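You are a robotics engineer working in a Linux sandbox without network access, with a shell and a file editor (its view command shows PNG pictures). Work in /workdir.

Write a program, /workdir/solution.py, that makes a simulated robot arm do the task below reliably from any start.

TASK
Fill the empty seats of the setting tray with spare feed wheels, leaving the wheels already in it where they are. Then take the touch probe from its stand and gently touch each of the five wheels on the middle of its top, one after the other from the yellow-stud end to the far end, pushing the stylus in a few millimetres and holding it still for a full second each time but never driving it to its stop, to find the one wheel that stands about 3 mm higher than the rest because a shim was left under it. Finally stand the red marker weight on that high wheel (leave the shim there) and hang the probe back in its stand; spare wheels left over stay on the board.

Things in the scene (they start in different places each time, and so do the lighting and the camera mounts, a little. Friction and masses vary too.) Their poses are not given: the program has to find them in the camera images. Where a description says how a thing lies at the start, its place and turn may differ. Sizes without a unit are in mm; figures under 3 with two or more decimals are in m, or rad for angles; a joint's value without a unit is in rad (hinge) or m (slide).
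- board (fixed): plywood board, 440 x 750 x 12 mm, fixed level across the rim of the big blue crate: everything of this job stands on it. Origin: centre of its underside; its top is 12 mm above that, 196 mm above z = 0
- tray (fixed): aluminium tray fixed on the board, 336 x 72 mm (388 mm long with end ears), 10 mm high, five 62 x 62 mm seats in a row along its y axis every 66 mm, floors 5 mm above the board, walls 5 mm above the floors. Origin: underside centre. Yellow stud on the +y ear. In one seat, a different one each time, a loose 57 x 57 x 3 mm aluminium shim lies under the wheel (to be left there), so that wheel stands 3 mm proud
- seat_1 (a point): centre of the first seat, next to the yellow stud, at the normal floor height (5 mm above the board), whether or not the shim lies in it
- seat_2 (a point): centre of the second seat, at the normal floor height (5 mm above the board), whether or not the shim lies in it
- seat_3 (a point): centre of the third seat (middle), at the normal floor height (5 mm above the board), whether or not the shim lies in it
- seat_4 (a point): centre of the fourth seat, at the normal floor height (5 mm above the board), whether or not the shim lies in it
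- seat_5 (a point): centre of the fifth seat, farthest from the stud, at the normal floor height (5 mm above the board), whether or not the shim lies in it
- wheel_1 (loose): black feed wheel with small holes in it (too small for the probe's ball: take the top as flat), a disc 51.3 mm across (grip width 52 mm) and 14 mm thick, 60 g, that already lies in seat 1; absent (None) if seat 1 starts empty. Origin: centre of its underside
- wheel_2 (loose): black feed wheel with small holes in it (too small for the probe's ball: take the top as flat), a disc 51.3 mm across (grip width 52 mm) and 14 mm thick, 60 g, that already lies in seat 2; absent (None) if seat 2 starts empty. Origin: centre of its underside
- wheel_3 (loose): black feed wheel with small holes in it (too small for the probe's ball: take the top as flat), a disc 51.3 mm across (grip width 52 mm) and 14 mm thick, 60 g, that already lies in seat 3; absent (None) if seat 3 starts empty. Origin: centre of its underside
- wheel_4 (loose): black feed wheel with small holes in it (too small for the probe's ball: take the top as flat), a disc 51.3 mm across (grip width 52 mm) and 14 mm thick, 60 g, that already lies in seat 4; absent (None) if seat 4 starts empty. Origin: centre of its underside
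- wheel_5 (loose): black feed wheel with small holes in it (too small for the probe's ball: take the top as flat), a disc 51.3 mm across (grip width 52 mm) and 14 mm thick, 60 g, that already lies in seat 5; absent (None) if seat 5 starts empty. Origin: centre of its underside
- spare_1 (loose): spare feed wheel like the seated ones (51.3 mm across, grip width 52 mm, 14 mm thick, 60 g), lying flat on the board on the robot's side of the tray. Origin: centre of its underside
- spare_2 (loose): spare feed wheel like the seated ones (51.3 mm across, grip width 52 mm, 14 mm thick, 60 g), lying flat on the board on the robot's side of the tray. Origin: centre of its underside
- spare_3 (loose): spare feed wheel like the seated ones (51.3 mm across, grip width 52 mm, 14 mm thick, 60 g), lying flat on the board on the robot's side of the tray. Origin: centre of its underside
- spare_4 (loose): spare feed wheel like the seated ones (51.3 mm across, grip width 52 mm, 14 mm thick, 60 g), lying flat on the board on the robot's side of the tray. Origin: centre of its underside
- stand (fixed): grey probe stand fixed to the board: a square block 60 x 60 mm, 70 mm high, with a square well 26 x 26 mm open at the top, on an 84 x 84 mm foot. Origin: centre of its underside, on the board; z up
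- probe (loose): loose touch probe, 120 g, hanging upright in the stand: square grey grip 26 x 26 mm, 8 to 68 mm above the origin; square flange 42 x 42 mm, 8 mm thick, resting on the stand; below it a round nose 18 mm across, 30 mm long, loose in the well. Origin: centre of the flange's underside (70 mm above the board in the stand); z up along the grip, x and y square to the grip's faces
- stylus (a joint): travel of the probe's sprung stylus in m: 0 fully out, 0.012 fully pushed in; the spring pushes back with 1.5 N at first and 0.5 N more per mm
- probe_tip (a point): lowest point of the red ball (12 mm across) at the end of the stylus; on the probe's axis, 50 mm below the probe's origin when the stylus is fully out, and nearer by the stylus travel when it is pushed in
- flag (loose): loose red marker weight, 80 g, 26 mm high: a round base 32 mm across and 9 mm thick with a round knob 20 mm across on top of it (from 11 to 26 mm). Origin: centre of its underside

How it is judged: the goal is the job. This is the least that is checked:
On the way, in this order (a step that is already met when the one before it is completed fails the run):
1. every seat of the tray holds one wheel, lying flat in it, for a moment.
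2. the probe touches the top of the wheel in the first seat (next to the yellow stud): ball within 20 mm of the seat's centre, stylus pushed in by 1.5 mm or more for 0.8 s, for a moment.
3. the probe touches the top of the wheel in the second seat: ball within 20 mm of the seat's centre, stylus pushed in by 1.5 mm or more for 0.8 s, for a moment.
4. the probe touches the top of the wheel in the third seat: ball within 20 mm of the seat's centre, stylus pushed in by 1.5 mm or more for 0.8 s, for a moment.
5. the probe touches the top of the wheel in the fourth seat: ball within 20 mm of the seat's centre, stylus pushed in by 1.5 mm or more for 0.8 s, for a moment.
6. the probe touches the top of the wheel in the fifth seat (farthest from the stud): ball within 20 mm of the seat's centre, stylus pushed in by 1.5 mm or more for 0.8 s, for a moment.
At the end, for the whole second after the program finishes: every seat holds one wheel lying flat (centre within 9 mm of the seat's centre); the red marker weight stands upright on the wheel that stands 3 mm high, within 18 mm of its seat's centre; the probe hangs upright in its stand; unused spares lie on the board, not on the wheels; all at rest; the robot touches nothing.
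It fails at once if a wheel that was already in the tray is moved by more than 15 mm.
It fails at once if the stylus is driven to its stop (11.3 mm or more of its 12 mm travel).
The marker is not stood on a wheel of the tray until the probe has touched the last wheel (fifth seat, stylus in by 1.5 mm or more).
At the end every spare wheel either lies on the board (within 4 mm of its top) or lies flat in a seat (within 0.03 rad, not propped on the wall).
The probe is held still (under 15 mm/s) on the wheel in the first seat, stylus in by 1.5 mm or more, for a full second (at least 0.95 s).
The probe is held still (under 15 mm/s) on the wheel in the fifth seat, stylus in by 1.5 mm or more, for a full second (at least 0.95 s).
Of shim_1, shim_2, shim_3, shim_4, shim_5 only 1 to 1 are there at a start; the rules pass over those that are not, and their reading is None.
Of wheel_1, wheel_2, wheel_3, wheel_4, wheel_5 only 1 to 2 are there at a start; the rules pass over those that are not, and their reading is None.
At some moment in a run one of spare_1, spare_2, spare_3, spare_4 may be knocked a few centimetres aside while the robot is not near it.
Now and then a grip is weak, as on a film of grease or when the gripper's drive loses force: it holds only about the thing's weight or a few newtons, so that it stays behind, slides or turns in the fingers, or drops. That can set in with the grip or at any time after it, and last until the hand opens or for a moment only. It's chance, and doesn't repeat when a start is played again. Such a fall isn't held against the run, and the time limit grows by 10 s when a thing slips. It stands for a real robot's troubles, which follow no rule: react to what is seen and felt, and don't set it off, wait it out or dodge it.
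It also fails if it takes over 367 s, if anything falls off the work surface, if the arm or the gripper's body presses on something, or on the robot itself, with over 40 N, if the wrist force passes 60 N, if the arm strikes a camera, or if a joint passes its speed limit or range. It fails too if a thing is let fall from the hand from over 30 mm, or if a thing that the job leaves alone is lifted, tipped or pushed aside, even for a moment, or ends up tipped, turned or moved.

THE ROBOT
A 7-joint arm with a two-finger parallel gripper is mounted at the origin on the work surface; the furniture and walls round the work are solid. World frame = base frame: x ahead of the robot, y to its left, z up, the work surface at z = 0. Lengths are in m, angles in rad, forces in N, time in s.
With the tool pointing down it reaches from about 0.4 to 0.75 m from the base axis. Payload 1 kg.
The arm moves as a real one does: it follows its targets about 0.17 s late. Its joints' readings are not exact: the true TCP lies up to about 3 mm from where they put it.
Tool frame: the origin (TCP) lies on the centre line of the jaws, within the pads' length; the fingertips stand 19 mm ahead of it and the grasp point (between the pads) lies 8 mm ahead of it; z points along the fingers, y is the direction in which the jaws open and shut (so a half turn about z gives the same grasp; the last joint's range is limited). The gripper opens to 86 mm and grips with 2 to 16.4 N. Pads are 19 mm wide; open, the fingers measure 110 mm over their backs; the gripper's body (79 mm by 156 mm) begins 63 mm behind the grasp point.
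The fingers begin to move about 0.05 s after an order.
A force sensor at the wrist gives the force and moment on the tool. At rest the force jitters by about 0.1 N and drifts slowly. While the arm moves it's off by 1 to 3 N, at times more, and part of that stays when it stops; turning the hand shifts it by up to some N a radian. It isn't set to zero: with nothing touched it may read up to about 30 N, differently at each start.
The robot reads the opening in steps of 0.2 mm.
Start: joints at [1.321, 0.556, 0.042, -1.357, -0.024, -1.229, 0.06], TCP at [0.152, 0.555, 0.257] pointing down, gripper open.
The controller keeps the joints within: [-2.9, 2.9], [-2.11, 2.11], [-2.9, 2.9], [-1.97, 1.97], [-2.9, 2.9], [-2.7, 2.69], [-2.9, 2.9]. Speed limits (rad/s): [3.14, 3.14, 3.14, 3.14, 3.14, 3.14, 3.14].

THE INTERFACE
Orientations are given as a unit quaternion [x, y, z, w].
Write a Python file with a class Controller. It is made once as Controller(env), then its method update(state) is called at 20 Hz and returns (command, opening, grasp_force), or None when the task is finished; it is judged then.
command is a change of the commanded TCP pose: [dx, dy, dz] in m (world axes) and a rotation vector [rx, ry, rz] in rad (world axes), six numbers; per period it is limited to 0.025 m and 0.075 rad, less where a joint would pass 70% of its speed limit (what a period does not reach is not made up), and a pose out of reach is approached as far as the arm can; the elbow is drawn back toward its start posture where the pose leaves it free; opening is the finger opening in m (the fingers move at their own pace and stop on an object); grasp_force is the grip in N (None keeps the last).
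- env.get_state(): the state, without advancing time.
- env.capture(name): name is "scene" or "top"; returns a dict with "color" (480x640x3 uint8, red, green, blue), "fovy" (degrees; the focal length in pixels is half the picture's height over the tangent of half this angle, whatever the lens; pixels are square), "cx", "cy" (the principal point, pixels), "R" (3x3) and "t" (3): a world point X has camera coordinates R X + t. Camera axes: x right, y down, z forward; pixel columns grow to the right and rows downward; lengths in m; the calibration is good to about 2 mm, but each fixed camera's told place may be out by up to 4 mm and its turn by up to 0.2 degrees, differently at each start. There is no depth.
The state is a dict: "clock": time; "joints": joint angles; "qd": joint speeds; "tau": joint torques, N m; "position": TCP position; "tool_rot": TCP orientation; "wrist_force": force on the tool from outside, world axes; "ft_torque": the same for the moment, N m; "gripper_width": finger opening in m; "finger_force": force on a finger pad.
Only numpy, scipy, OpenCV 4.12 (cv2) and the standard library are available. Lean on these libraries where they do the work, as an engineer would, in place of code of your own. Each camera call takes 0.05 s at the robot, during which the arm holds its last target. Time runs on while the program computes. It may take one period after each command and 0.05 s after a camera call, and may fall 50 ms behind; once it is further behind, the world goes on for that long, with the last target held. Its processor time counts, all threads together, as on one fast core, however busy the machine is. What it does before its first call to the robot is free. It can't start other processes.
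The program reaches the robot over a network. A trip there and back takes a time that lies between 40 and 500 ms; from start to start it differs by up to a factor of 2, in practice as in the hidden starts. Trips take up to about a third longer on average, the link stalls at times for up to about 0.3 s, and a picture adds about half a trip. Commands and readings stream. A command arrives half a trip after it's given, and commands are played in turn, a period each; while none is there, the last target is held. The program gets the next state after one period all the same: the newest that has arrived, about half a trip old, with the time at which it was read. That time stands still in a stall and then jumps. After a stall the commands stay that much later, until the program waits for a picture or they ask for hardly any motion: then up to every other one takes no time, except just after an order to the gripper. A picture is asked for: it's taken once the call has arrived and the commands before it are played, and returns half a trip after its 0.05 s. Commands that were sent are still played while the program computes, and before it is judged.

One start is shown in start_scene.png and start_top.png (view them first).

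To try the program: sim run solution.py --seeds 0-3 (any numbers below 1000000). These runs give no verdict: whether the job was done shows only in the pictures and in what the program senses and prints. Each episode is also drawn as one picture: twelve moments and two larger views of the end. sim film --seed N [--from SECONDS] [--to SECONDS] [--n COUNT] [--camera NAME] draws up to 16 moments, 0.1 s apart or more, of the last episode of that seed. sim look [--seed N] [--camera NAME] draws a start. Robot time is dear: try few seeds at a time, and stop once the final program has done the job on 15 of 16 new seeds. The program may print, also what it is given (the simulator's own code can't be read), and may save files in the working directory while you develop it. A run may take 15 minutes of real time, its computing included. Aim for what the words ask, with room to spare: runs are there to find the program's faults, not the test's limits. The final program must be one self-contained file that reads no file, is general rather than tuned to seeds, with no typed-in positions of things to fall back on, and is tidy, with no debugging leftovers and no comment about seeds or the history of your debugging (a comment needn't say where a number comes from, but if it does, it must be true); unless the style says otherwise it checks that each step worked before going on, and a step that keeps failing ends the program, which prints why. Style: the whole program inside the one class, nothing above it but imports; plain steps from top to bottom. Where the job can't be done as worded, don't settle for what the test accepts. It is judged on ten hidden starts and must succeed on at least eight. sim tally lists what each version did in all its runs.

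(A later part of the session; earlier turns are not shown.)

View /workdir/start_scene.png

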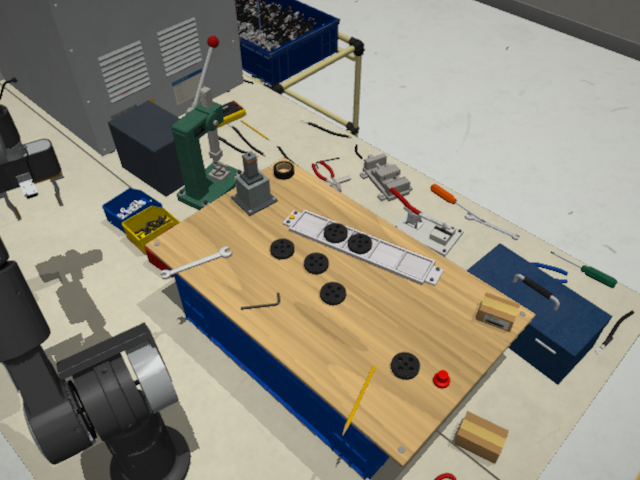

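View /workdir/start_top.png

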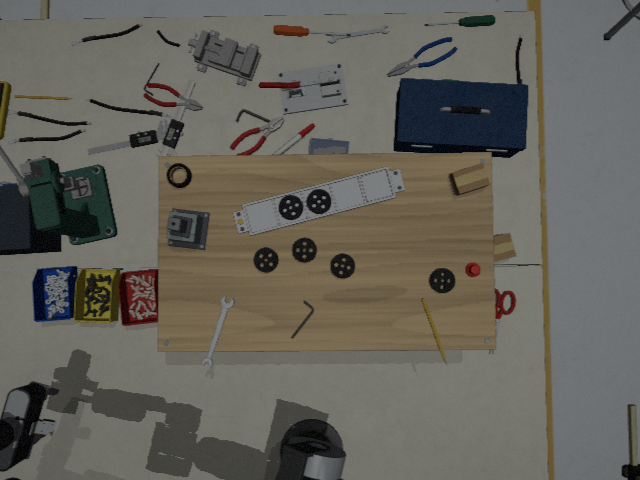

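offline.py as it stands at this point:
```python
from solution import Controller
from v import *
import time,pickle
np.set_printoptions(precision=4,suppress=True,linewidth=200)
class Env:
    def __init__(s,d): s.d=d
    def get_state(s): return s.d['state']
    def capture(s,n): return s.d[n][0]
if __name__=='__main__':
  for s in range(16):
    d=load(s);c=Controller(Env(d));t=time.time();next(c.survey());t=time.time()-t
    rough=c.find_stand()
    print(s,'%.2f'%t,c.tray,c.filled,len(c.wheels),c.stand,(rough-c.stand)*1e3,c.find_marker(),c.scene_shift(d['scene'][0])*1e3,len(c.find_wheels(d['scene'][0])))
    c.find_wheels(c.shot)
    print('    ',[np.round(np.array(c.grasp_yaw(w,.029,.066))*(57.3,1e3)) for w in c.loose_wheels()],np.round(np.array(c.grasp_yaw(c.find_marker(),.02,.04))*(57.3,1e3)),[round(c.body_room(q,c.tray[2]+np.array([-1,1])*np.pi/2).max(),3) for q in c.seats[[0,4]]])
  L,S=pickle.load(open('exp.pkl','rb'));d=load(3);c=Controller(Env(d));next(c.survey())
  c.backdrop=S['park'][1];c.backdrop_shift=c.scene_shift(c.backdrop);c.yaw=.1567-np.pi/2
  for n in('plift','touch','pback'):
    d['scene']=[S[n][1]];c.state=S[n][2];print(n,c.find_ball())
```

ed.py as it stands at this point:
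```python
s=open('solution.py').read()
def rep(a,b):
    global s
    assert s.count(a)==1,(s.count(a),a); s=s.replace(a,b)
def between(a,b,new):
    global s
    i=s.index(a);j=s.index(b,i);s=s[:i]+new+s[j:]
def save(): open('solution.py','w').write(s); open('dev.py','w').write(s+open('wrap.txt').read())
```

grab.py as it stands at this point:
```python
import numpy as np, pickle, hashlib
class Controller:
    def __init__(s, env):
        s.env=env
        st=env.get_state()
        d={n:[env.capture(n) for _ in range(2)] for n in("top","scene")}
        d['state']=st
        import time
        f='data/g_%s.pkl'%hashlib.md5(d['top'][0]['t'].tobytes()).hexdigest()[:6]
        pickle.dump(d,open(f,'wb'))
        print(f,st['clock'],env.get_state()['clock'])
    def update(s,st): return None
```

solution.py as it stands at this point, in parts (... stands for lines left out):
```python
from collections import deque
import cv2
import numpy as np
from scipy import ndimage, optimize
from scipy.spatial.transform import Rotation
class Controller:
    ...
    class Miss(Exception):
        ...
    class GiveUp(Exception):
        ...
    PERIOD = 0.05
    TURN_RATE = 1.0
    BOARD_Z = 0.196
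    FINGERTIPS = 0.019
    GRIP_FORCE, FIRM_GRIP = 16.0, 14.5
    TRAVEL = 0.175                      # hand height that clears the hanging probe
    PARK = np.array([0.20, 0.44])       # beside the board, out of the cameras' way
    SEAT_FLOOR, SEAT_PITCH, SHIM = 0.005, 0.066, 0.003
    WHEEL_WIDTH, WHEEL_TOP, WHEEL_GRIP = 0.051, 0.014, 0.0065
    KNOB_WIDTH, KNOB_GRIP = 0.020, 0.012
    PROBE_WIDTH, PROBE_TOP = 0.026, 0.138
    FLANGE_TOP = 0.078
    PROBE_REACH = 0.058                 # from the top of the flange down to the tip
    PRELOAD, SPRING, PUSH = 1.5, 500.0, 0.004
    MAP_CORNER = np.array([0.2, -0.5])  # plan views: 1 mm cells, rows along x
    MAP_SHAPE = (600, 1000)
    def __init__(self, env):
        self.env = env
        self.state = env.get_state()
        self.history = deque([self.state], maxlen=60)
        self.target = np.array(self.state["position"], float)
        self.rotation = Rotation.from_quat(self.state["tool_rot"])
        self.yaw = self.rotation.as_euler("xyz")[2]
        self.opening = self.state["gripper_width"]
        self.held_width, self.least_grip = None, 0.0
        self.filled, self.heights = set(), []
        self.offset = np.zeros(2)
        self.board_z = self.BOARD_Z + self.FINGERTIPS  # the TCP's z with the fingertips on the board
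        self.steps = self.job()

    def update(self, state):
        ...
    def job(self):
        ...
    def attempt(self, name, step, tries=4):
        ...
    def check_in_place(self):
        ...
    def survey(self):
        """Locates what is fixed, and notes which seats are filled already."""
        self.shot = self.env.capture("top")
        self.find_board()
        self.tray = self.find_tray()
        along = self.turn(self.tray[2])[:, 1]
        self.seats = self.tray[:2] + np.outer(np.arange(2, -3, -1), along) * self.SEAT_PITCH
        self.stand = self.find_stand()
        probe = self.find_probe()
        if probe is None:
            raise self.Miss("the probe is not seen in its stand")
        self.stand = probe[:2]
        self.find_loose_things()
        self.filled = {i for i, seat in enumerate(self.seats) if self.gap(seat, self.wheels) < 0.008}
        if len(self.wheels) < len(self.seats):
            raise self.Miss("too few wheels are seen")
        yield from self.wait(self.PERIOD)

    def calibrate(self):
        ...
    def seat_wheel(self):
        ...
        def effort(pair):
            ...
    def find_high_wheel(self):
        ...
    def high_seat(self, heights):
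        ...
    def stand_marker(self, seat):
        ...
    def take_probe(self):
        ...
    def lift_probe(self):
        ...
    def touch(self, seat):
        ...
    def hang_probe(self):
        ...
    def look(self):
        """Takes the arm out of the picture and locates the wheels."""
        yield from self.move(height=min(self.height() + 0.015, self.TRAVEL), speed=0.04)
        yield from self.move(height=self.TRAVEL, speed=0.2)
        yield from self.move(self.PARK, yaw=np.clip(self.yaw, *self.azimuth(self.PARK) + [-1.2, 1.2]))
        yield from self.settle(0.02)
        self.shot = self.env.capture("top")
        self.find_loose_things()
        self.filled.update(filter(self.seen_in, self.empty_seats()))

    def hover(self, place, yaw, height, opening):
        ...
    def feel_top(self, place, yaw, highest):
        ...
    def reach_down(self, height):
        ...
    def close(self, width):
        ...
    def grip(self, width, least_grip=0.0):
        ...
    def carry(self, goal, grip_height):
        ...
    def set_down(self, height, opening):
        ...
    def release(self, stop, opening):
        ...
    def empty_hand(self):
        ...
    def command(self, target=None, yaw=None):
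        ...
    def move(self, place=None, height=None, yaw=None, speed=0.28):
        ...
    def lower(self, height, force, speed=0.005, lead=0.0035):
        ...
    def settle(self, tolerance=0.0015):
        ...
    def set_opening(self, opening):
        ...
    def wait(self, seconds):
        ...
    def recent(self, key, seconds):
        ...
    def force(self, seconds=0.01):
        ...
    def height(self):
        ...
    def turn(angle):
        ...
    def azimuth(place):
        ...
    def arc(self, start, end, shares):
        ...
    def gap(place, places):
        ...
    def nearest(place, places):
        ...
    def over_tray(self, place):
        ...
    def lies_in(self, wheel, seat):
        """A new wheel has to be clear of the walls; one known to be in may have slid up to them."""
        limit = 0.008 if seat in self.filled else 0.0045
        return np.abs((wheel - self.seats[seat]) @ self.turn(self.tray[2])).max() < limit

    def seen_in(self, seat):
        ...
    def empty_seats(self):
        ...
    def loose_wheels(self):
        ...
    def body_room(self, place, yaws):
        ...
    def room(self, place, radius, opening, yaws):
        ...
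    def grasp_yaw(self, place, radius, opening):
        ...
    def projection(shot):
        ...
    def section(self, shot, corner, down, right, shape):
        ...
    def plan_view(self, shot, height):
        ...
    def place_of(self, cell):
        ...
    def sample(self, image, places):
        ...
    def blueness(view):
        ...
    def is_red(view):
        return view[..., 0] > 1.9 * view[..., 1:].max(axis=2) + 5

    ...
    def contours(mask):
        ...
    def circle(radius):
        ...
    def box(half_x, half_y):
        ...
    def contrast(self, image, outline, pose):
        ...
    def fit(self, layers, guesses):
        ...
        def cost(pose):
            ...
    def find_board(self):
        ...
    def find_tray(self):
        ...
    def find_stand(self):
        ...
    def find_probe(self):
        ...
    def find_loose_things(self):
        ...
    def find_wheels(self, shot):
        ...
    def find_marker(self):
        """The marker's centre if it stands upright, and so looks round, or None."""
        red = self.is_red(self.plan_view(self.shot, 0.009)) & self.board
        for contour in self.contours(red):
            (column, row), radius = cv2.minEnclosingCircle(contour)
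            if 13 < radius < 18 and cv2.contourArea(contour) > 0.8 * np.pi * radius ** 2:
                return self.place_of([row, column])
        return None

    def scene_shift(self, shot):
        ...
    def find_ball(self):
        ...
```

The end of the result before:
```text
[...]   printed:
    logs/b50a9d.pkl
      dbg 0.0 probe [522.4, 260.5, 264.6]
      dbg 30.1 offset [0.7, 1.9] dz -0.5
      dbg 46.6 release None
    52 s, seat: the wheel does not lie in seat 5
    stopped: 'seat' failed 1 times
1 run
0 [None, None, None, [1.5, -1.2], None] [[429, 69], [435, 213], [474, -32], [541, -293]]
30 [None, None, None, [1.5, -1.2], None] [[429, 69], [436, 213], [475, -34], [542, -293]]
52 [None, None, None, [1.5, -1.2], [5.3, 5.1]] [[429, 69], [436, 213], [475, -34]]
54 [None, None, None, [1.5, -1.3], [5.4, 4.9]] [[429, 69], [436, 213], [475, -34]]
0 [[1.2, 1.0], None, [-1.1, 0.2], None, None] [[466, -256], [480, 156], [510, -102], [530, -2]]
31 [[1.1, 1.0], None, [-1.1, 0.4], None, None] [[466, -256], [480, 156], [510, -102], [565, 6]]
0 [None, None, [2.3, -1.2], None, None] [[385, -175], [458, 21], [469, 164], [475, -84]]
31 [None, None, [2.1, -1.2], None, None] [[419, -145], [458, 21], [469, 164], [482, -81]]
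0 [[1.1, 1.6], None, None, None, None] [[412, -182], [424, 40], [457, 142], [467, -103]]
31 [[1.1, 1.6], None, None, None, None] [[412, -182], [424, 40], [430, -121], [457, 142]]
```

```bash
cd /workdir; python3 - <<'E'
from offline import *
import glob
L,S=pickle.load(open('logs/b50a9d.pkl','rb'))
d={'state':L[0],'top':[S[0][1]]};c=Controller(Env(d));next(c.survey());print(c.seats[4],c.tray)
for l in L[::1]:
  t=l['clock']
  if 45.6<t<49 or 38.3<t<39.9: print('%.2f %s w %.1f ff %.1f'%(t,l['tag'],l['gripper_width']*1e3,l['finger_force']),np.round(l['position']*1e3,1),np.round((l['position']-l['cmd'])*1e3,1),l['wrist_force'].round(1))
E
```

```bash
cd /workdir; cat > mk.py <<'E'
from offline import *
import glob
def shots():
    for s in range(16): d=load(s); yield f's{s}',d,[d['top'][1]]
    for f in sorted(glob.glob('logs/*.pkl')):
        L,S=pickle.load(open(f,'rb')); yield f,{'state':L[0],'top':[S[0][1]]},[[x[1] for x in S if x[0]=='top'][-1]]
if __name__=='__main__':
  ims=[]
  for n,d,T in shots():
    c=Controller(Env(d));next(c.survey());c.shot=T[0]
    v=c.plan_view(c.shot,.009);red=c.is_red(v)&c.board;o=[]
    for k in c.contours(red):
        (u,w),r=cv2.minEnclosingCircle(k)
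        if 8<r<25 and cv2.contourArea(k)>300:
            o.append((round(r,1),round(cv2.contourArea(k)/np.pi/r**2,2)));u=int(u);w=int(w)
            a=np.clip(v[w-25:w+25,u-25:u+25,::-1]*1.6,0,255).astype('u1');b=np.repeat(red[w-25:w+25,u-25:u+25,None],3,2).astype('u1')*255
            im=cv2.resize(np.vstack([a,b]),None,fx=3.5,fy=3.5);cv2.putText(im,n[-10:],(2,12),0,.4,(255,0,0));ims.append(im)
    print(n,o,c.find_marker())
  while len(ims)%10: ims.append(ims[0]*0)
  cv2.imwrite('m.png',np.vstack([np.hstack(ims[i:i+10]) for i in range(0,len(ims),10)]))
E
python3 mk.py
```

View /workdir/m.png

```text
[ 0.6272 -0.1828] [ 0.6298 -0.0508 -0.0196]
38.34 lower w 65.9 ff 0.0 [ 542.1 -291.2  224.1] [-0.1 -0.   3.1] [-0.1 -1.8  1. ]
38.38 lower w 65.9 ff 0.0 [ 542.1 -291.2  223.7] [-0.1 -0.   2.8] [ 0.1 -1.7  0.9]
38.44 lower w 65.9 ff 0.0 [ 542.1 -291.2  222.9] [-0.1 -0.   1.9] [-0.2 -1.3  0.7]
38.46 lower w 65.9 ff 0.0 [ 542.1 -291.2  222.6] [-0.1  0.   1.6] [-0.6 -1.   0.9]
38.53 reach_down w 65.9 ff 0.0 [ 542.  -291.1  221.7] [-0.2  0.1  0.8] [-0.4 -1.7  0.8]
38.59 reach_down w 65.9 ff 0.0 [ 542.  -291.1  221.4] [-0.2  0.   0.5] [-0.2 -1.8  0.9]
38.64 reach_down w 65.9 ff 0.0 [ 542.  -291.1  221.4] [-0.2  0.   0.4] [-0.1 -1.8  1.1]
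38.68 reach_down w 65.9 ff 0.0 [ 542.  -291.2  221.4] [-0.1 -0.   0.4] [-0.4 -1.7  1.3]
38.74 close w 65.9 ff 0.0 [ 542.  -291.2  221.4] [-0.1 -0.   0.4] [-0.5 -1.8  1.2]
38.79 close w 65.9 ff 0.0 [ 542.  -291.1  221.3] [-0.1  0.   0.3] [-0.5 -1.8  1. ]
38.84 close w 65.9 ff 0.0 [ 542.  -291.1  221.3] [-0.2  0.   0.3] [-0.5 -1.6  1.2]
38.89 close w 65.9 ff 0.0 [ 542.  -291.1  221.3] [-0.2  0.   0.3] [-0.1 -1.8  1.3]
38.93 close w 65.9 ff 0.0 [ 542.  -291.1  221.2] [-0.2  0.   0.3] [-0.3 -1.6  1.3]
38.98 close w 65.9 ff 0.0 [ 542.  -291.1  221.2] [-0.2  0.   0.2] [ 0.1 -1.6  1.1]
39.04 close w 65.9 ff 0.0 [ 541.9 -291.1  221.2] [-0.2  0.   0.2] [-0.1 -1.8  1.1]
39.09 close w 64.4 ff 0.0 [ 541.9 -291.1  221.2] [-0.3  0.   0.2] [-0.2 -1.6  1. ]
39.14 close w 61.9 ff 0.0 [ 541.9 -291.1  221.1] [-0.3  0.1  0.2] [-0.4 -1.8  1.3]
39.18 close w 59.3 ff 0.0 [ 541.9 -291.1  221.1] [-0.3  0.1  0.1] [-0.3 -1.8  1. ]
39.24 close w 56.0 ff 0.0 [ 541.9 -291.1  221.1] [-0.3  0.1  0.1] [-0.2 -1.6  1.1]
39.28 close w 53.5 ff 0.0 [ 541.8 -291.1  221.1] [-0.3  0.1  0.1] [-0.  -1.6  1.1]
39.33 close w 50.6 ff 8.2 [ 541.9 -291.1  221.1] [-0.3  0.1  0.1] [ 0.  -1.9  1. ]
39.39 close w 50.2 ff 16.0 [ 541.9 -291.   221.1] [-0.3  0.1  0.1] [ 0.  -1.5  1.2]
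39.44 close w 50.2 ff 16.0 [ 541.9 -291.   221.1] [-0.3  0.1  0.1] [ 0.1 -1.8  1.3]
39.49 close w 50.2 ff 16.0 [ 541.9 -291.   221.1] [-0.3  0.1  0.1] [ 0.2 -1.7  1.2]
39.53 close w 50.2 ff 16.0 [ 541.9 -291.   221.1] [-0.3  0.1  0.1] [-0.1 -1.7  1.3]
39.58 close w 50.2 ff 16.0 [ 541.9 -291.   221.1] [-0.3  0.1  0.1] [-0.1 -1.7  1.6]
39.64 carry w 50.2 ff 16.0 [ 541.9 -291.   221.1] [-0.3  0.1 -0.8] [-0.2 -1.7  1.5]
39.67 carry w 50.2 ff 16.0 [ 541.9 -291.   221.1] [-0.3  0.1 -2.5] [-0.  -1.6  1.4]
39.73 carry w 50.2 ff 16.0 [ 541.9 -291.   221.1] [-0.3  0.1 -5. ] [ 0.3 -1.7  1.6]
39.78 carry w 50.2 ff 16.0 [ 541.9 -291.   221.1] [-0.3  0.1 -8. ] [ 0.4 -1.7  1.7]
39.84 carry w 50.2 ff 16.0 [ 541.9 -291.   221.1] [ -0.3   0.1 -11. ] [ 0.3 -1.7  1.8]
39.89 carry w 50.2 ff 16.0 [ 541.8 -291.   221.1] [ -0.3   0.1 -13.9] [ 0.3 -1.7  1.7]
45.63 lower w 50.1 ff 16.0 [ 627.7 -180.9  231.3] [-0.1 -0.   1.8] [ 0.1 -1.2  0.6]
45.68 lower w 50.1 ff 16.0 [ 627.7 -180.9  231.3] [-0.1 -0.   2.1] [-0.  -1.4  0.3]
45.74 lower w 50.1 ff 16.0 [ 627.7 -180.9  231.3] [-0.1 -0.   2.3] [ 0.2 -1.3  0.4]
45.79 lower w 50.1 ff 16.0 [ 627.7 -180.9  231.3] [-0.2 -0.   2.5] [-0.3 -1.3  0.8]
45.84 lower w 50.1 ff 16.0 [ 627.8 -181.   231.2] [-0.1 -0.   2.7] [-0.2 -1.2  0.3]
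45.88 lower w 50.1 ff 16.0 [ 627.8 -180.9  231.1] [-0.1 -0.   2.8] [-0.3 -1.4  0.3]
45.93 lower w 50.1 ff 16.0 [ 627.7 -180.9  231. ] [-0.1 -0.   3. ] [-0.1 -0.9  0.4]
45.99 lower w 50.1 ff 16.0 [ 627.8 -181.   230.6] [-0.  -0.1  2.9] [-0.2 -1.5  0.3]
46.04 lower w 50.1 ff 16.0 [ 627.8 -181.   230. ] [-0.1 -0.   2.5] [-0.1 -1.3  0.4]
46.09 lower w 50.1 ff 16.0 [ 627.6 -180.9  229.5] [-0.3 -0.   2.3] [-0.3 -1.6  0.5]
46.14 lower w 50.1 ff 16.0 [ 627.6 -181.   229.3] [-0.2 -0.   2.3] [-0.2 -1.8  0.5]
46.17 lower w 50.1 ff 16.0 [ 627.7 -181.   229.2] [-0.2 -0.   2.5] [-0.2 -1.8  0.5]
46.23 lower w 50.1 ff 16.0 [ 627.7 -181.   229. ] [-0.2 -0.1  2.6] [-0.2 -1.7  0.7]
46.29 lower w 50.1 ff 16.0 [ 627.7 -180.9  228.8] [-0.1 -0.   2.3] [ 0.1 -2.1  0.6]
46.34 lower w 50.1 ff 16.0 [ 627.7 -180.8  228.5] [-0.1  0.1  2. ] [-0.  -1.6  0.5]
46.38 lower w 50.1 ff 16.0 [ 627.7 -180.8  228.3] [-0.1  0.1  1.9] [-0.2 -1.5  0.5]
46.43 lower w 50.1 ff 16.0 [ 627.7 -180.8  228.1] [-0.1  0.1  1.6] [-0.1 -2.   0.7]
46.49 lower w 50.1 ff 16.0 [ 627.7 -180.8  227.8] [-0.1  0.1  1.3] [-0.2 -1.8  0.7]
46.53 lower w 50.1 ff 16.0 [ 627.7 -180.9  227.6] [-0.1  0.1  1.1] [ 0.1 -1.8  0.6]
46.59 lower w 50.1 ff 16.0 [ 627.7 -180.9  227.3] [-0.1  0.1  0.8] [ 0.2 -1.8  0.4]
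46.64 release w 50.1 ff 16.0 [ 627.7 -180.9  227.1] [-0.2  0.   0.6] [ 0.1 -1.6  0.7]
46.68 release w 50.1 ff 16.0 [ 627.7 -180.9  226.9] [-0.2  0.1  0.5] [ 0.2 -1.9  0. ]
46.74 release w 50.1 ff 16.0 [ 627.7 -180.9  226.8] [-0.2  0.1  0.3] [-0.  -1.6  0.2]
46.79 release w 50.1 ff 16.0 [ 627.7 -180.9  226.8] [-0.1  0.   0.3] [-0.1 -1.6  0.3]
46.84 release w 50.1 ff 16.0 [ 627.7 -180.9  226.8] [-0.1  0.   0.3] [ 0.1 -1.5  0.2]
46.89 release w 50.1 ff 16.0 [ 627.7 -180.9  226.8] [-0.1  0.   0.3] [-0.  -1.5  0. ]
46.93 release w 50.1 ff 16.0 [ 627.7 -180.9  226.8] [-0.1  0.   0.3] [-0.  -1.5  0.4]
46.99 release w 50.1 ff 16.0 [ 627.7 -180.9  226.8] [-0.1  0.   0.3] [ 0.2 -1.5  0.3]
47.04 release w 50.1 ff 16.0 [ 627.7 -180.9  226.8] [-0.1  0.   0.3] [-0.3 -1.6  0.1]
47.08 release w 50.1 ff 16.0 [ 627.7 -180.9  226.8] [-0.1  0.   0.3] [ 0.1 -1.4  0.1]
47.14 release w 50.1 ff 16.0 [ 627.7 -180.9  226.8] [-0.1  0.   0.3] [-0.1 -1.6  0.4]
47.18 release w 51.7 ff 0.0 [ 627.7 -180.9  226.8] [-0.1 -0.   0.3] [-0.1 -1.1  0.6]
47.23 release w 54.6 ff 0.0 [ 627.8 -181.   227. ] [-0.  -0.1  0.6] [ 0.  -1.3  0.9]
47.28 release w 57.9 ff 0.0 [ 627.8 -181.   227. ] [-0.1 -0.1  0.6] [-0.1 -1.3  0.9]
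47.33 release w 60.0 ff 0.0 [ 627.8 -181.   226.9] [-0.1 -0.1  0.4] [-0.3 -1.7  0.9]
47.39 look w 60.8 ff 0.0 [ 627.8 -181.   226.9] [-0.1 -0.1 -0.7] [-0.  -1.5  1. ]
47.44 look w 60.9 ff 0.0 [ 627.8 -181.   227. ] [-0.  -0.1 -2.6] [-0.  -1.4  0.8]
47.48 look w 60.9 ff 0.0 [ 627.8 -181.   227. ] [-0.1 -0.1 -4.9] [ 0.2 -1.7  1. ]
47.53 look w 60.9 ff 0.0 [ 627.8 -181.   226.9] [-0.1 -0.1 -7.3] [-0.1 -1.3  0.9]
47.59 look w 61.1 ff 0.0 [ 627.8 -181.   226.9] [-0.1 -0.1 -9.5] [-0.  -1.3  1.3]
47.64 look w 61.1 ff 0.0 [ 627.8 -181.   227. ] [ -0.   -0.1 -11.7] [-0.2 -1.7  1.4]
47.68 look w 61.1 ff 0.0 [ 627.8 -181.   227. ] [ -0.1  -0.1 -13.8] [-0.2 -1.8  1.1]
47.73 look w 61.1 ff 0.0 [ 627.8 -181.   226.9] [ -0.1  -0.1 -15. ] [-0.1 -1.8  1.2]
47.79 look w 61.1 ff 0.0 [ 627.8 -181.   226.9] [ -0.1  -0.1 -18.3] [-0.  -1.5  1.2]
47.83 look w 61.1 ff 0.0 [ 627.7 -181.   227. ] [ -0.2  -0.1 -24.8] [ 0.3 -2.   1.2]
47.88 look w 61.1 ff 0.0 [ 626.4 -180.7  227. ] [ -1.4   0.2 -34.4] [ 0.  -1.7  0.9]
47.93 look w 61.1 ff 0.0 [ 625.3 -180.5  227.2] [ -2.6   0.5 -46.3] [-0.7 -1.5  1.2]
47.98 look w 61.1 ff 0.0 [ 625.5 -180.6  228.4] [ -2.4   0.3 -57.2] [ 0.2 -1.5  1. ]
48.04 look w 61.1 ff 0.0 [ 625.8 -181.   230.8] [ -2.   -0.1 -66.8] [ 0.5 -1.9  1.1]
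48.08 look w 61.1 ff 0.0 [ 626.1 -181.2  232.7] [ -1.8  -0.3 -76.9] [ 0.5 -2.5  1.2]
48.14 look w 61.1 ff 0.0 [ 626.2 -181.4  235.9] [ -1.7  -0.5 -85.8] [-0.4 -2.4  1.2]
48.19 look w 61.1 ff 0.0 [ 626.2 -181.4  239.3] [ -1.7  -0.5 -94.5] [-0.2 -1.8  0.3]
48.24 look w 61.1 ff 0.0 [ 626.3 -180.7  243.9] [  -1.6    0.2 -102. ] [-0.3 -1.2  0.3]
48.28 look w 61.1 ff 0.0 [ 626.5 -179.7  249.2] [  -1.3    1.2 -108.7] [ 0.  -0.9  0.3]
48.34 look w 61.1 ff 0.0 [ 627.3 -178.4  259.5] [  -0.6    2.6 -110.5] [ 1.5 -1.8  1.4]
48.38 look w 61.1 ff 0.0 [ 627.8 -177.9  268.3] [  -0.1    3.  -111.3] [ 0.6 -2.8  1. ]
48.44 look w 61.1 ff 0.0 [ 628.1 -178.3  281.5] [   0.3    2.6 -104.6] [ 0.7 -2.2  0.7]
48.49 look w 61.1 ff 0.0 [ 628.2 -178.8  293.2] [  0.3   2.2 -96.3] [-0.6 -3.   0.6]
48.54 look w 61.1 ff 0.0 [ 628.3 -178.9  305. ] [  0.3   0.6 -84.4] [ 0.2 -1.7  0.6]
48.59 look w 61.1 ff 0.0 [ 628.4 -178.7  317. ] [  0.1  -2.2 -72.5] [ 0.3 -1.2  1.2]
48.64 look w 61.1 ff 0.0 [ 628.6 -178.5  329. ] [ -0.1  -6.5 -60.5] [-0.9 -1.3  0.9]
48.69 look w 61.1 ff 0.0 [ 628.7 -178.5  341.1] [ -0.5 -12.3 -48.4] [-0.1 -3.  -0.6]
48.74 look w 61.1 ff 0.0 [ 628.8 -178.6  353.1] [ -0.9 -19.7 -36.4] [ 0.3 -2.4  0.8]
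48.77 look w 61.1 ff 0.0 [ 628.9 -178.7  360.8] [ -1.3 -28.5 -28.7] [-0.2 -1.6  2.4]
48.84 look w 61.1 ff 0.0 [ 628.9 -178.8  374.9] [ -1.8 -38.7 -14.6] [ 0.5 -0.2  2. ]
48.89 look w 61.1 ff 0.0 [ 628.8 -178.8  383.1] [ -2.1 -50.2  -6.4] [-0.4 -1.6  2.6]
48.93 look w 61.1 ff 0.0 [ 628.7 -178.7  387.2] [ -2.4 -62.8  -2.3] [-0.2 -1.3  3.4]
48.98 look w 61.1 ff 0.0 [ 628.3 -178.1  389.1] [ -2.6 -76.2  -0.3] [ 0.3 -1.6  1.8]
```

```text
s0 [(15.5, 0.92)] [0.5372 0.2122]
s1 [(15.5, 0.91)] [0.3862 0.2912]
s2 [(15.4, 0.9)] [ 0.5679 -0.3804]
s3 [(15.4, 0.91)] [0.5417 0.2408]
s4 [(15.1, 0.93)] [0.4311 0.2428]
s5 [(15.3, 0.92)] [0.574 0.271]
s6 [(15.0, 0.92)] [0.4734 0.2874]
s7 [(15.4, 0.92)] [ 0.4337 -0.329 ]
s8 [(15.6, 0.91)] [ 0.503  -0.3454]
s9 [(15.2, 0.9)] [0.5013 0.2813]
s10 [(15.4, 0.91)] [ 0.5121 -0.3781]
s11 [(15.2, 0.93)] [0.3965 0.2665]
s12 [(15.3, 0.91)] [ 0.5108 -0.2399]
s13 [(15.1, 0.93)] [ 0.4264 -0.3126]
s14 [(15.7, 0.91)] [ 0.5145 -0.2977]
s15 [(14.6, 0.92)] [ 0.4398 -0.3534]
logs/1b6a10.pkl [(17.3, 0.9)] [0.6595 0.1443]
logs/4c35ea.pkl [(14.3, 0.71)] None
logs/4f3bb6.pkl [(16.1, 0.92)] [ 0.6397 -0.085 ]
logs/50efe0.pkl [(17.4, 0.87)] [ 0.5914 -0.1782]
logs/54107d.pkl [(15.5, 0.91)] [0.5517 0.2321]
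logs/5abaa7.pkl [(17.4, 0.89)] [0.5941 0.1374]
logs/5ea21e.pkl [(17.0, 0.9)] [ 0.5462 -0.1256]
logs/67fb87.pkl [(17.2, 0.9)] [ 0.6189 -0.0636]
logs/771804.pkl [(14.7, 0.93)] [ 0.4079 -0.3731]
logs/8c1a60.pkl [(17.7, 0.88)] [ 0.6009 -0.1494]
logs/b50a9d.pkl [(15.5, 0.91)] [ 0.4701 -0.3726]
logs/ea8901.pkl [(17.4, 0.89)] [ 0.6229 -0.0744]
```

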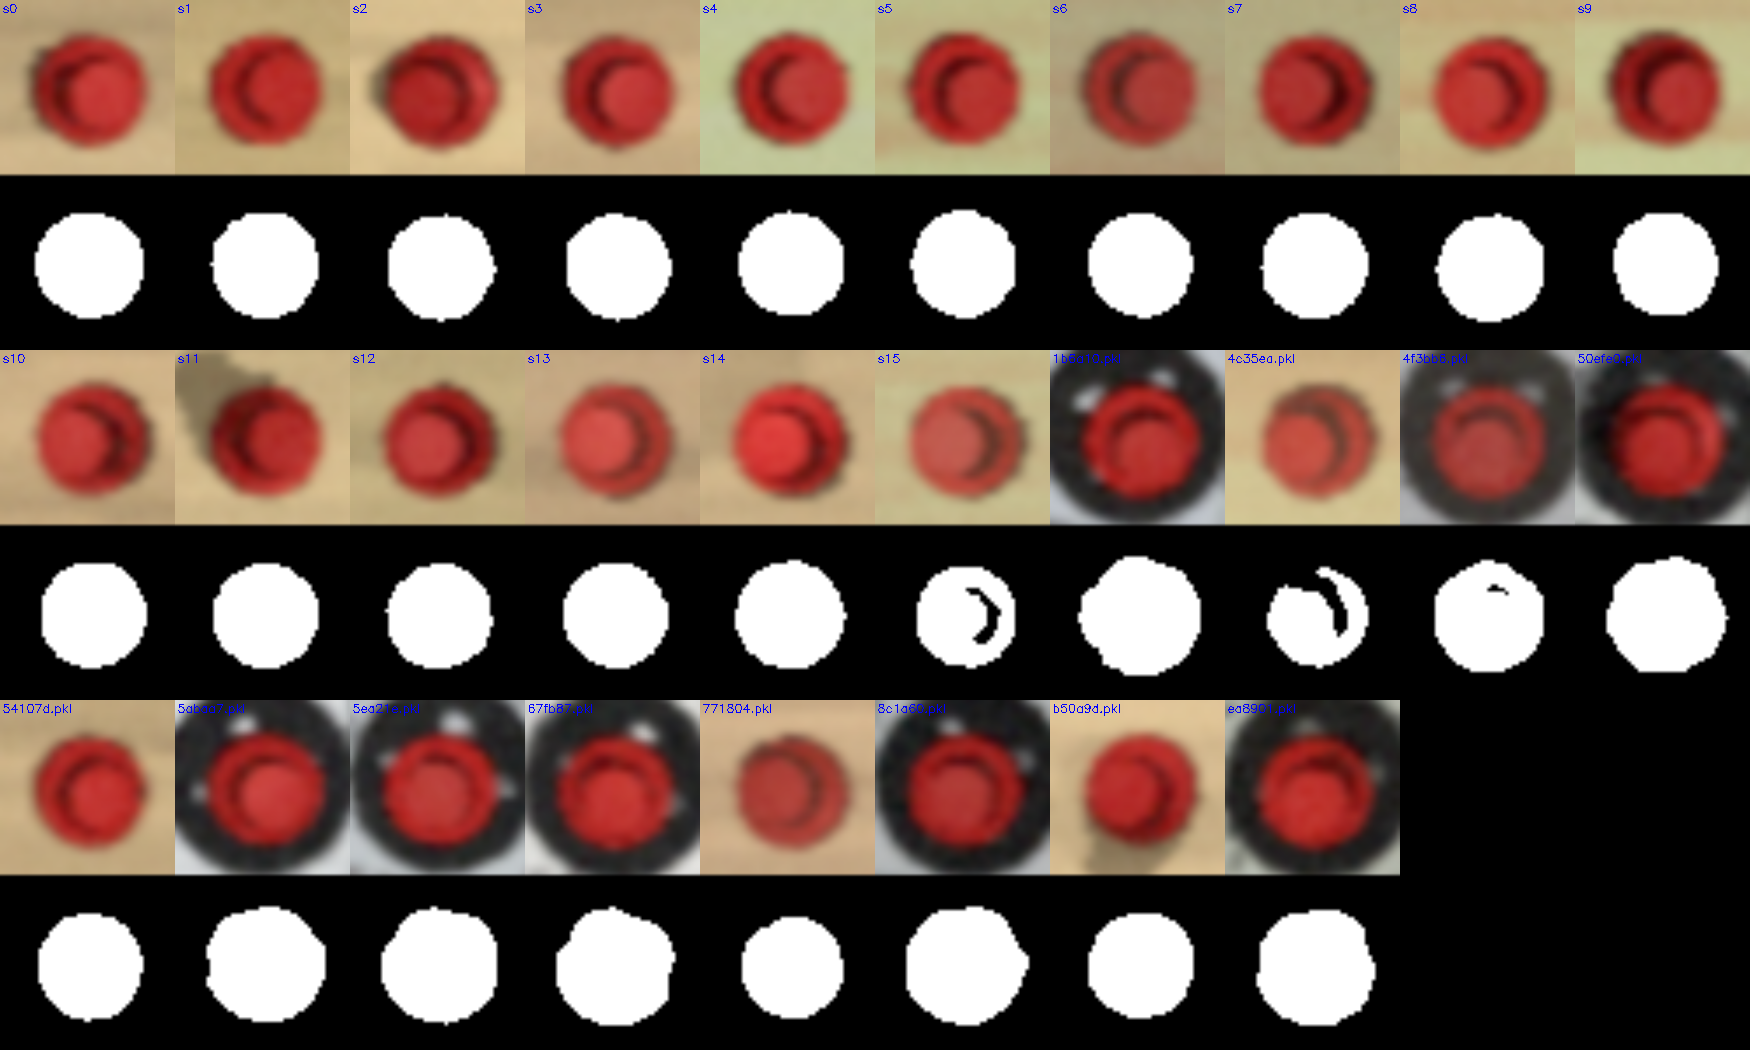

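```bash
cd /workdir; python3 - <<'E'
from ed import *
rep("> 1.9 * view[..., 1:].max(axis=2) + 5","> 1.55 * view[..., 1:].max(axis=2) + 5")
rep('''            if 13 < radius < 18 and cv2.contourArea(contour) > 0.8 * np.pi * radius ** 2:
''','''            if 12 < radius < 21 and cv2.contourArea(cv2.convexHull(contour)) > 0.8 * np.pi * radius ** 2:
''')
rep("        self.filled = {i for i, seat","        self.filled = self.kept = {i for i, seat")
rep("self.filled, self.heights = set(), []","self.kept, self.filled, self.heights = set(), set(), []")
rep("self.filled.update(filter(self.seen_in, self.empty_seats()))","self.filled = self.kept | set(filter(self.seen_in, range(5)))")
rep("limit = 0.008 if seat in self.filled else 0.0045","limit = 0.009 if seat in self.kept else 0.0065 if seat in self.filled else 0.0045")
save()
E
sim run grab.py --seeds 200-239 > grab.log; grep -E "seed|data" grab.log | paste - - > /tmp/l; while read a s b c d f r; do mv $f data/s${s%:}.pkl; done < /tmp/l
cat > margin.py <<'E'
from offline import *
import glob
ims=[]
for s in [*range(16),*range(200,240)]:
    d=load(s);c=Controller(Env(d))
    try: next(c.survey())
    except Exception as e: print(s,'FAIL',e);continue
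    rough=c.find_stand()
    dark=-np.log(c.plan_view(c.shot,.009)[...,1]+10);rim=c.circle(.0262)
    sh=min(np.percentile(c.contrast(dark,rim,np.r_[w,0]),40) for w in c.wheels)
    so=max(np.median(e:=c.sample(dark,w+.022*rim[1]))-min(np.median(c.sample(dark,w+.008*rim[1])),np.percentile(e,15)) for w in c.wheels)
    p=c.find_probe();top,fl=(np.log(c.plan_view(c.shot,h)[...,2]+10) for h in(.138,.076))
    pc=[c.contrast(i,o,p).mean() for i,o in[(top,c.box(.013,.013)),(-fl,c.box(.021,.021)),(-top/2,c.circle(.0025))]]
    m=c.find_marker();r=[]
    if m is not None:
      for cam in('top','scene'):
        v=c.plan_view(d[cam][0],.012);u=((m-c.MAP_CORNER)*1e3).astype(int);q=(v[...,0]-5)/v[...,1:].max(2)
        r+=[np.percentile(q[u[0]-9:u[0]+9,u[1]-9:u[1]+9],20),np.percentile(q[c.board],99)]
    bl=c.blueness(c.plan_view(c.shot,.005))/c.wood
    tr=np.median([c.sample(bl,c.seats[i][None])[0] for i in c.empty_seats()])
    print(s,'n',len(c.wheels)-len(c.kept),len(c.kept),'sharp %.2f solid %.2f'%(sh,so),'probe',np.round(pc,2),'rough %.0f'%(abs(rough-c.stand).max()*1e3),'red',np.round(r,2),'tray %.2f'%tr,'room %.0f'%(1e3*min(c.grasp_yaw(w,.029,.066)[1] for w in c.loose_wheels())),'mk',None if m is None else round(c.grasp_yaw(m,.02,.04)[1]*1e3),'scene',np.round(c.scene_shift(d['scene'][0])*1e3),'rmax %.3f'%max(np.hypot(*c.seats.T)),'yaw %.0f'%np.degrees(c.tray[2]))
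E
python3 margin.py; python3 mk.py | grep logs
```

```text
0 n 4 1 sharp 0.81 solid 0.07 probe [0.15 0.38 0.34] rough 3 red [3.18 1.17 2.09 1.23] tray 1.37 room 15 mk 15 scene [-6. -2.] rmax 0.634 yaw -14
1 n 4 1 sharp 0.89 solid 0.14 probe [0.29 0.26 0.38] rough 4 red [3.88 1.19 9.5  1.29] tray 1.39 room 15 mk 15 scene [ 3. -5.] rmax 0.627 yaw 13
2 n 4 1 sharp 0.74 solid 0.08 probe [0.3  0.3  0.34] rough 5 red [3.89 1.18 9.31 1.26] tray 1.41 room 11 mk 15 scene [-7.  2.] rmax 0.649 yaw -12
3 n 4 2 sharp 0.83 solid 0.09 probe [0.38 0.37 0.31] rough 3 red [3.15 1.18 8.84 1.24] tray 1.41 room 15 mk 15 scene [-2.  2.] rmax 0.617 yaw 2
4 n 4 2 sharp 0.90 solid 0.15 probe [0.3  0.41 0.38] rough 3 red [2.97 1.16 2.02 1.24] tray 1.34 room 15 mk 15 scene [-2. -1.] rmax 0.615 yaw -12
5 n 4 2 sharp 0.82 solid 0.09 probe [0.38 0.41 0.3 ] rough 2 red [ 3.27  1.2  14.13  1.29] tray 1.45 room 15 mk 15 scene [ 0. -0.] rmax 0.671 yaw -6
6 n 4 1 sharp 0.55 solid 0.05 probe [0.27 0.34 0.26] rough 3 red [2.38 1.15 6.56 1.26] tray 1.36 room 15 mk 15 scene [0. 2.] rmax 0.666 yaw -3
7 n 4 2 sharp 0.88 solid 0.12 probe [0.33 0.39 0.33] rough 3 red [3.12 1.17 3.35 1.25] tray 1.38 room 15 mk 15 scene [-6. -3.] rmax 0.645 yaw -8
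8 n 4 1 sharp 0.84 solid 0.09 probe [0.43 0.38 0.37] rough 4 red [3.13 1.21 2.47 1.28] tray 1.47 room 15 mk 15 scene [ 1. -3.] rmax 0.664 yaw 8
9 n 4 1 sharp 0.83 solid 0.10 probe [0.38 0.37 0.36] rough 4 red [3.26 1.18 3.   1.26] tray 1.36 room 15 mk 15 scene [-5.  4.] rmax 0.681 yaw 8
10 n 4 2 sharp 0.57 solid 0.06 probe [0.18 0.26 0.26] rough 3 red [3.07 1.19 3.84 1.28] tray 1.38 room 15 mk 15 scene [1. 0.] rmax 0.627 yaw -10
11 n 4 1 sharp 0.75 solid 0.08 probe [0.22 0.29 0.33] rough 3 red [ 3.63  1.17 10.94  1.27] tray 1.38 room 15 mk 15 scene [-2. -2.] rmax 0.669 yaw -14
12 n 4 2 sharp 0.88 solid 0.09 probe [0.25 0.41 0.28] rough 3 red [2.89 1.16 8.89 1.22] tray 1.42 room 15 mk 15 scene [ 1. -4.] rmax 0.674 yaw -9
13 n 4 2 sharp 0.55 solid 0.04 probe [0.18 0.27 0.22] rough 4 red [ 2.41  1.21 11.73  1.24] tray 1.38 room 15 mk 15 scene [-2.  2.] rmax 0.669 yaw -7
14 n 4 2 sharp 0.70 solid 0.08 probe [0.37 0.32 0.37] rough 2 red [3.28 1.24 2.62 1.23] tray 1.40 room 15 mk 15 scene [ 1. -1.] rmax 0.637 yaw 10
15 n 4 2 sharp 0.48 solid 0.04 probe [0.23 0.26 0.22] rough 4 red [ 1.95  1.32 11.25  1.25] tray 1.36 room 15 mk 15 scene [ 2. -3.] rmax 0.667 yaw -13
logs/1b6a10.pkl [(17.8, 0.9)] [0.6595 0.1445]
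logs/4c35ea.pkl [(15.4, 0.91), (17.1, 0.42)] [ 0.5181 -0.3831]
logs/4f3bb6.pkl [(16.8, 0.92)] [ 0.6399 -0.0851]
logs/50efe0.pkl [(17.8, 0.9)] [ 0.5915 -0.1784]
logs/54107d.pkl [(16.1, 0.91)] [0.5519 0.2323]
logs/5abaa7.pkl [(17.6, 0.91)] [0.594  0.1375]
logs/5ea21e.pkl [(17.5, 0.9)] [ 0.5462 -0.1255]
logs/67fb87.pkl [(17.8, 0.89)] [ 0.619  -0.0637]
logs/771804.pkl [(15.6, 0.93)] [ 0.408  -0.3731]
logs/8c1a60.pkl [(18.0, 0.89)] [ 0.6008 -0.1496]
logs/b50a9d.pkl [(16.1, 0.92)] [ 0.4701 -0.3726]
logs/ea8901.pkl [(17.8, 0.9)] [ 0.6229 -0.0747]
mv: cannot stat '0.12': No such file or directory
mv: cannot stat '0.06': No such file or directory
mv: cannot stat '0.06': No such file or directory
mv: cannot stat '0.07': No such file or directory
mv: cannot stat '0.17': No such file or directory
mv: cannot stat '0.16': No such file or directory
mv: cannot stat '0.09': No such file or directory
mv: cannot stat '0.55': No such file or directory
mv: cannot stat '0.15': No such file or directory
mv: cannot stat '0.17': No such file or directory
mv: cannot stat '0.12': No such file or directory
mv: cannot stat '0.1': No such file or directory
mv: cannot stat '0.11': No such file or directory
/workdir/margin.py:17: RuntimeWarning: divide by zero encountered in divide
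  v=c.plan_view(d[cam][0],.012);u=((m-c.MAP_CORNER)*1e3).astype(int);q=(v[...,0]-5)/v[...,1:].max(2)
Traceback (most recent call last):
  File "/workdir/margin.py", line 5, in <module>
    d=load(s);c=Controller(Env(d))
  File "/workdir/v.py", line 2, in load
    def load(s): return pickle.load(open(f'data/s{s}.pkl','rb'))
                                    ~~~~^^^^^^^^^^^^^^^^^^^^^^^
FileNotFoundError: [Errno 2] No such file or directory: 'data/s200.pkl'
```

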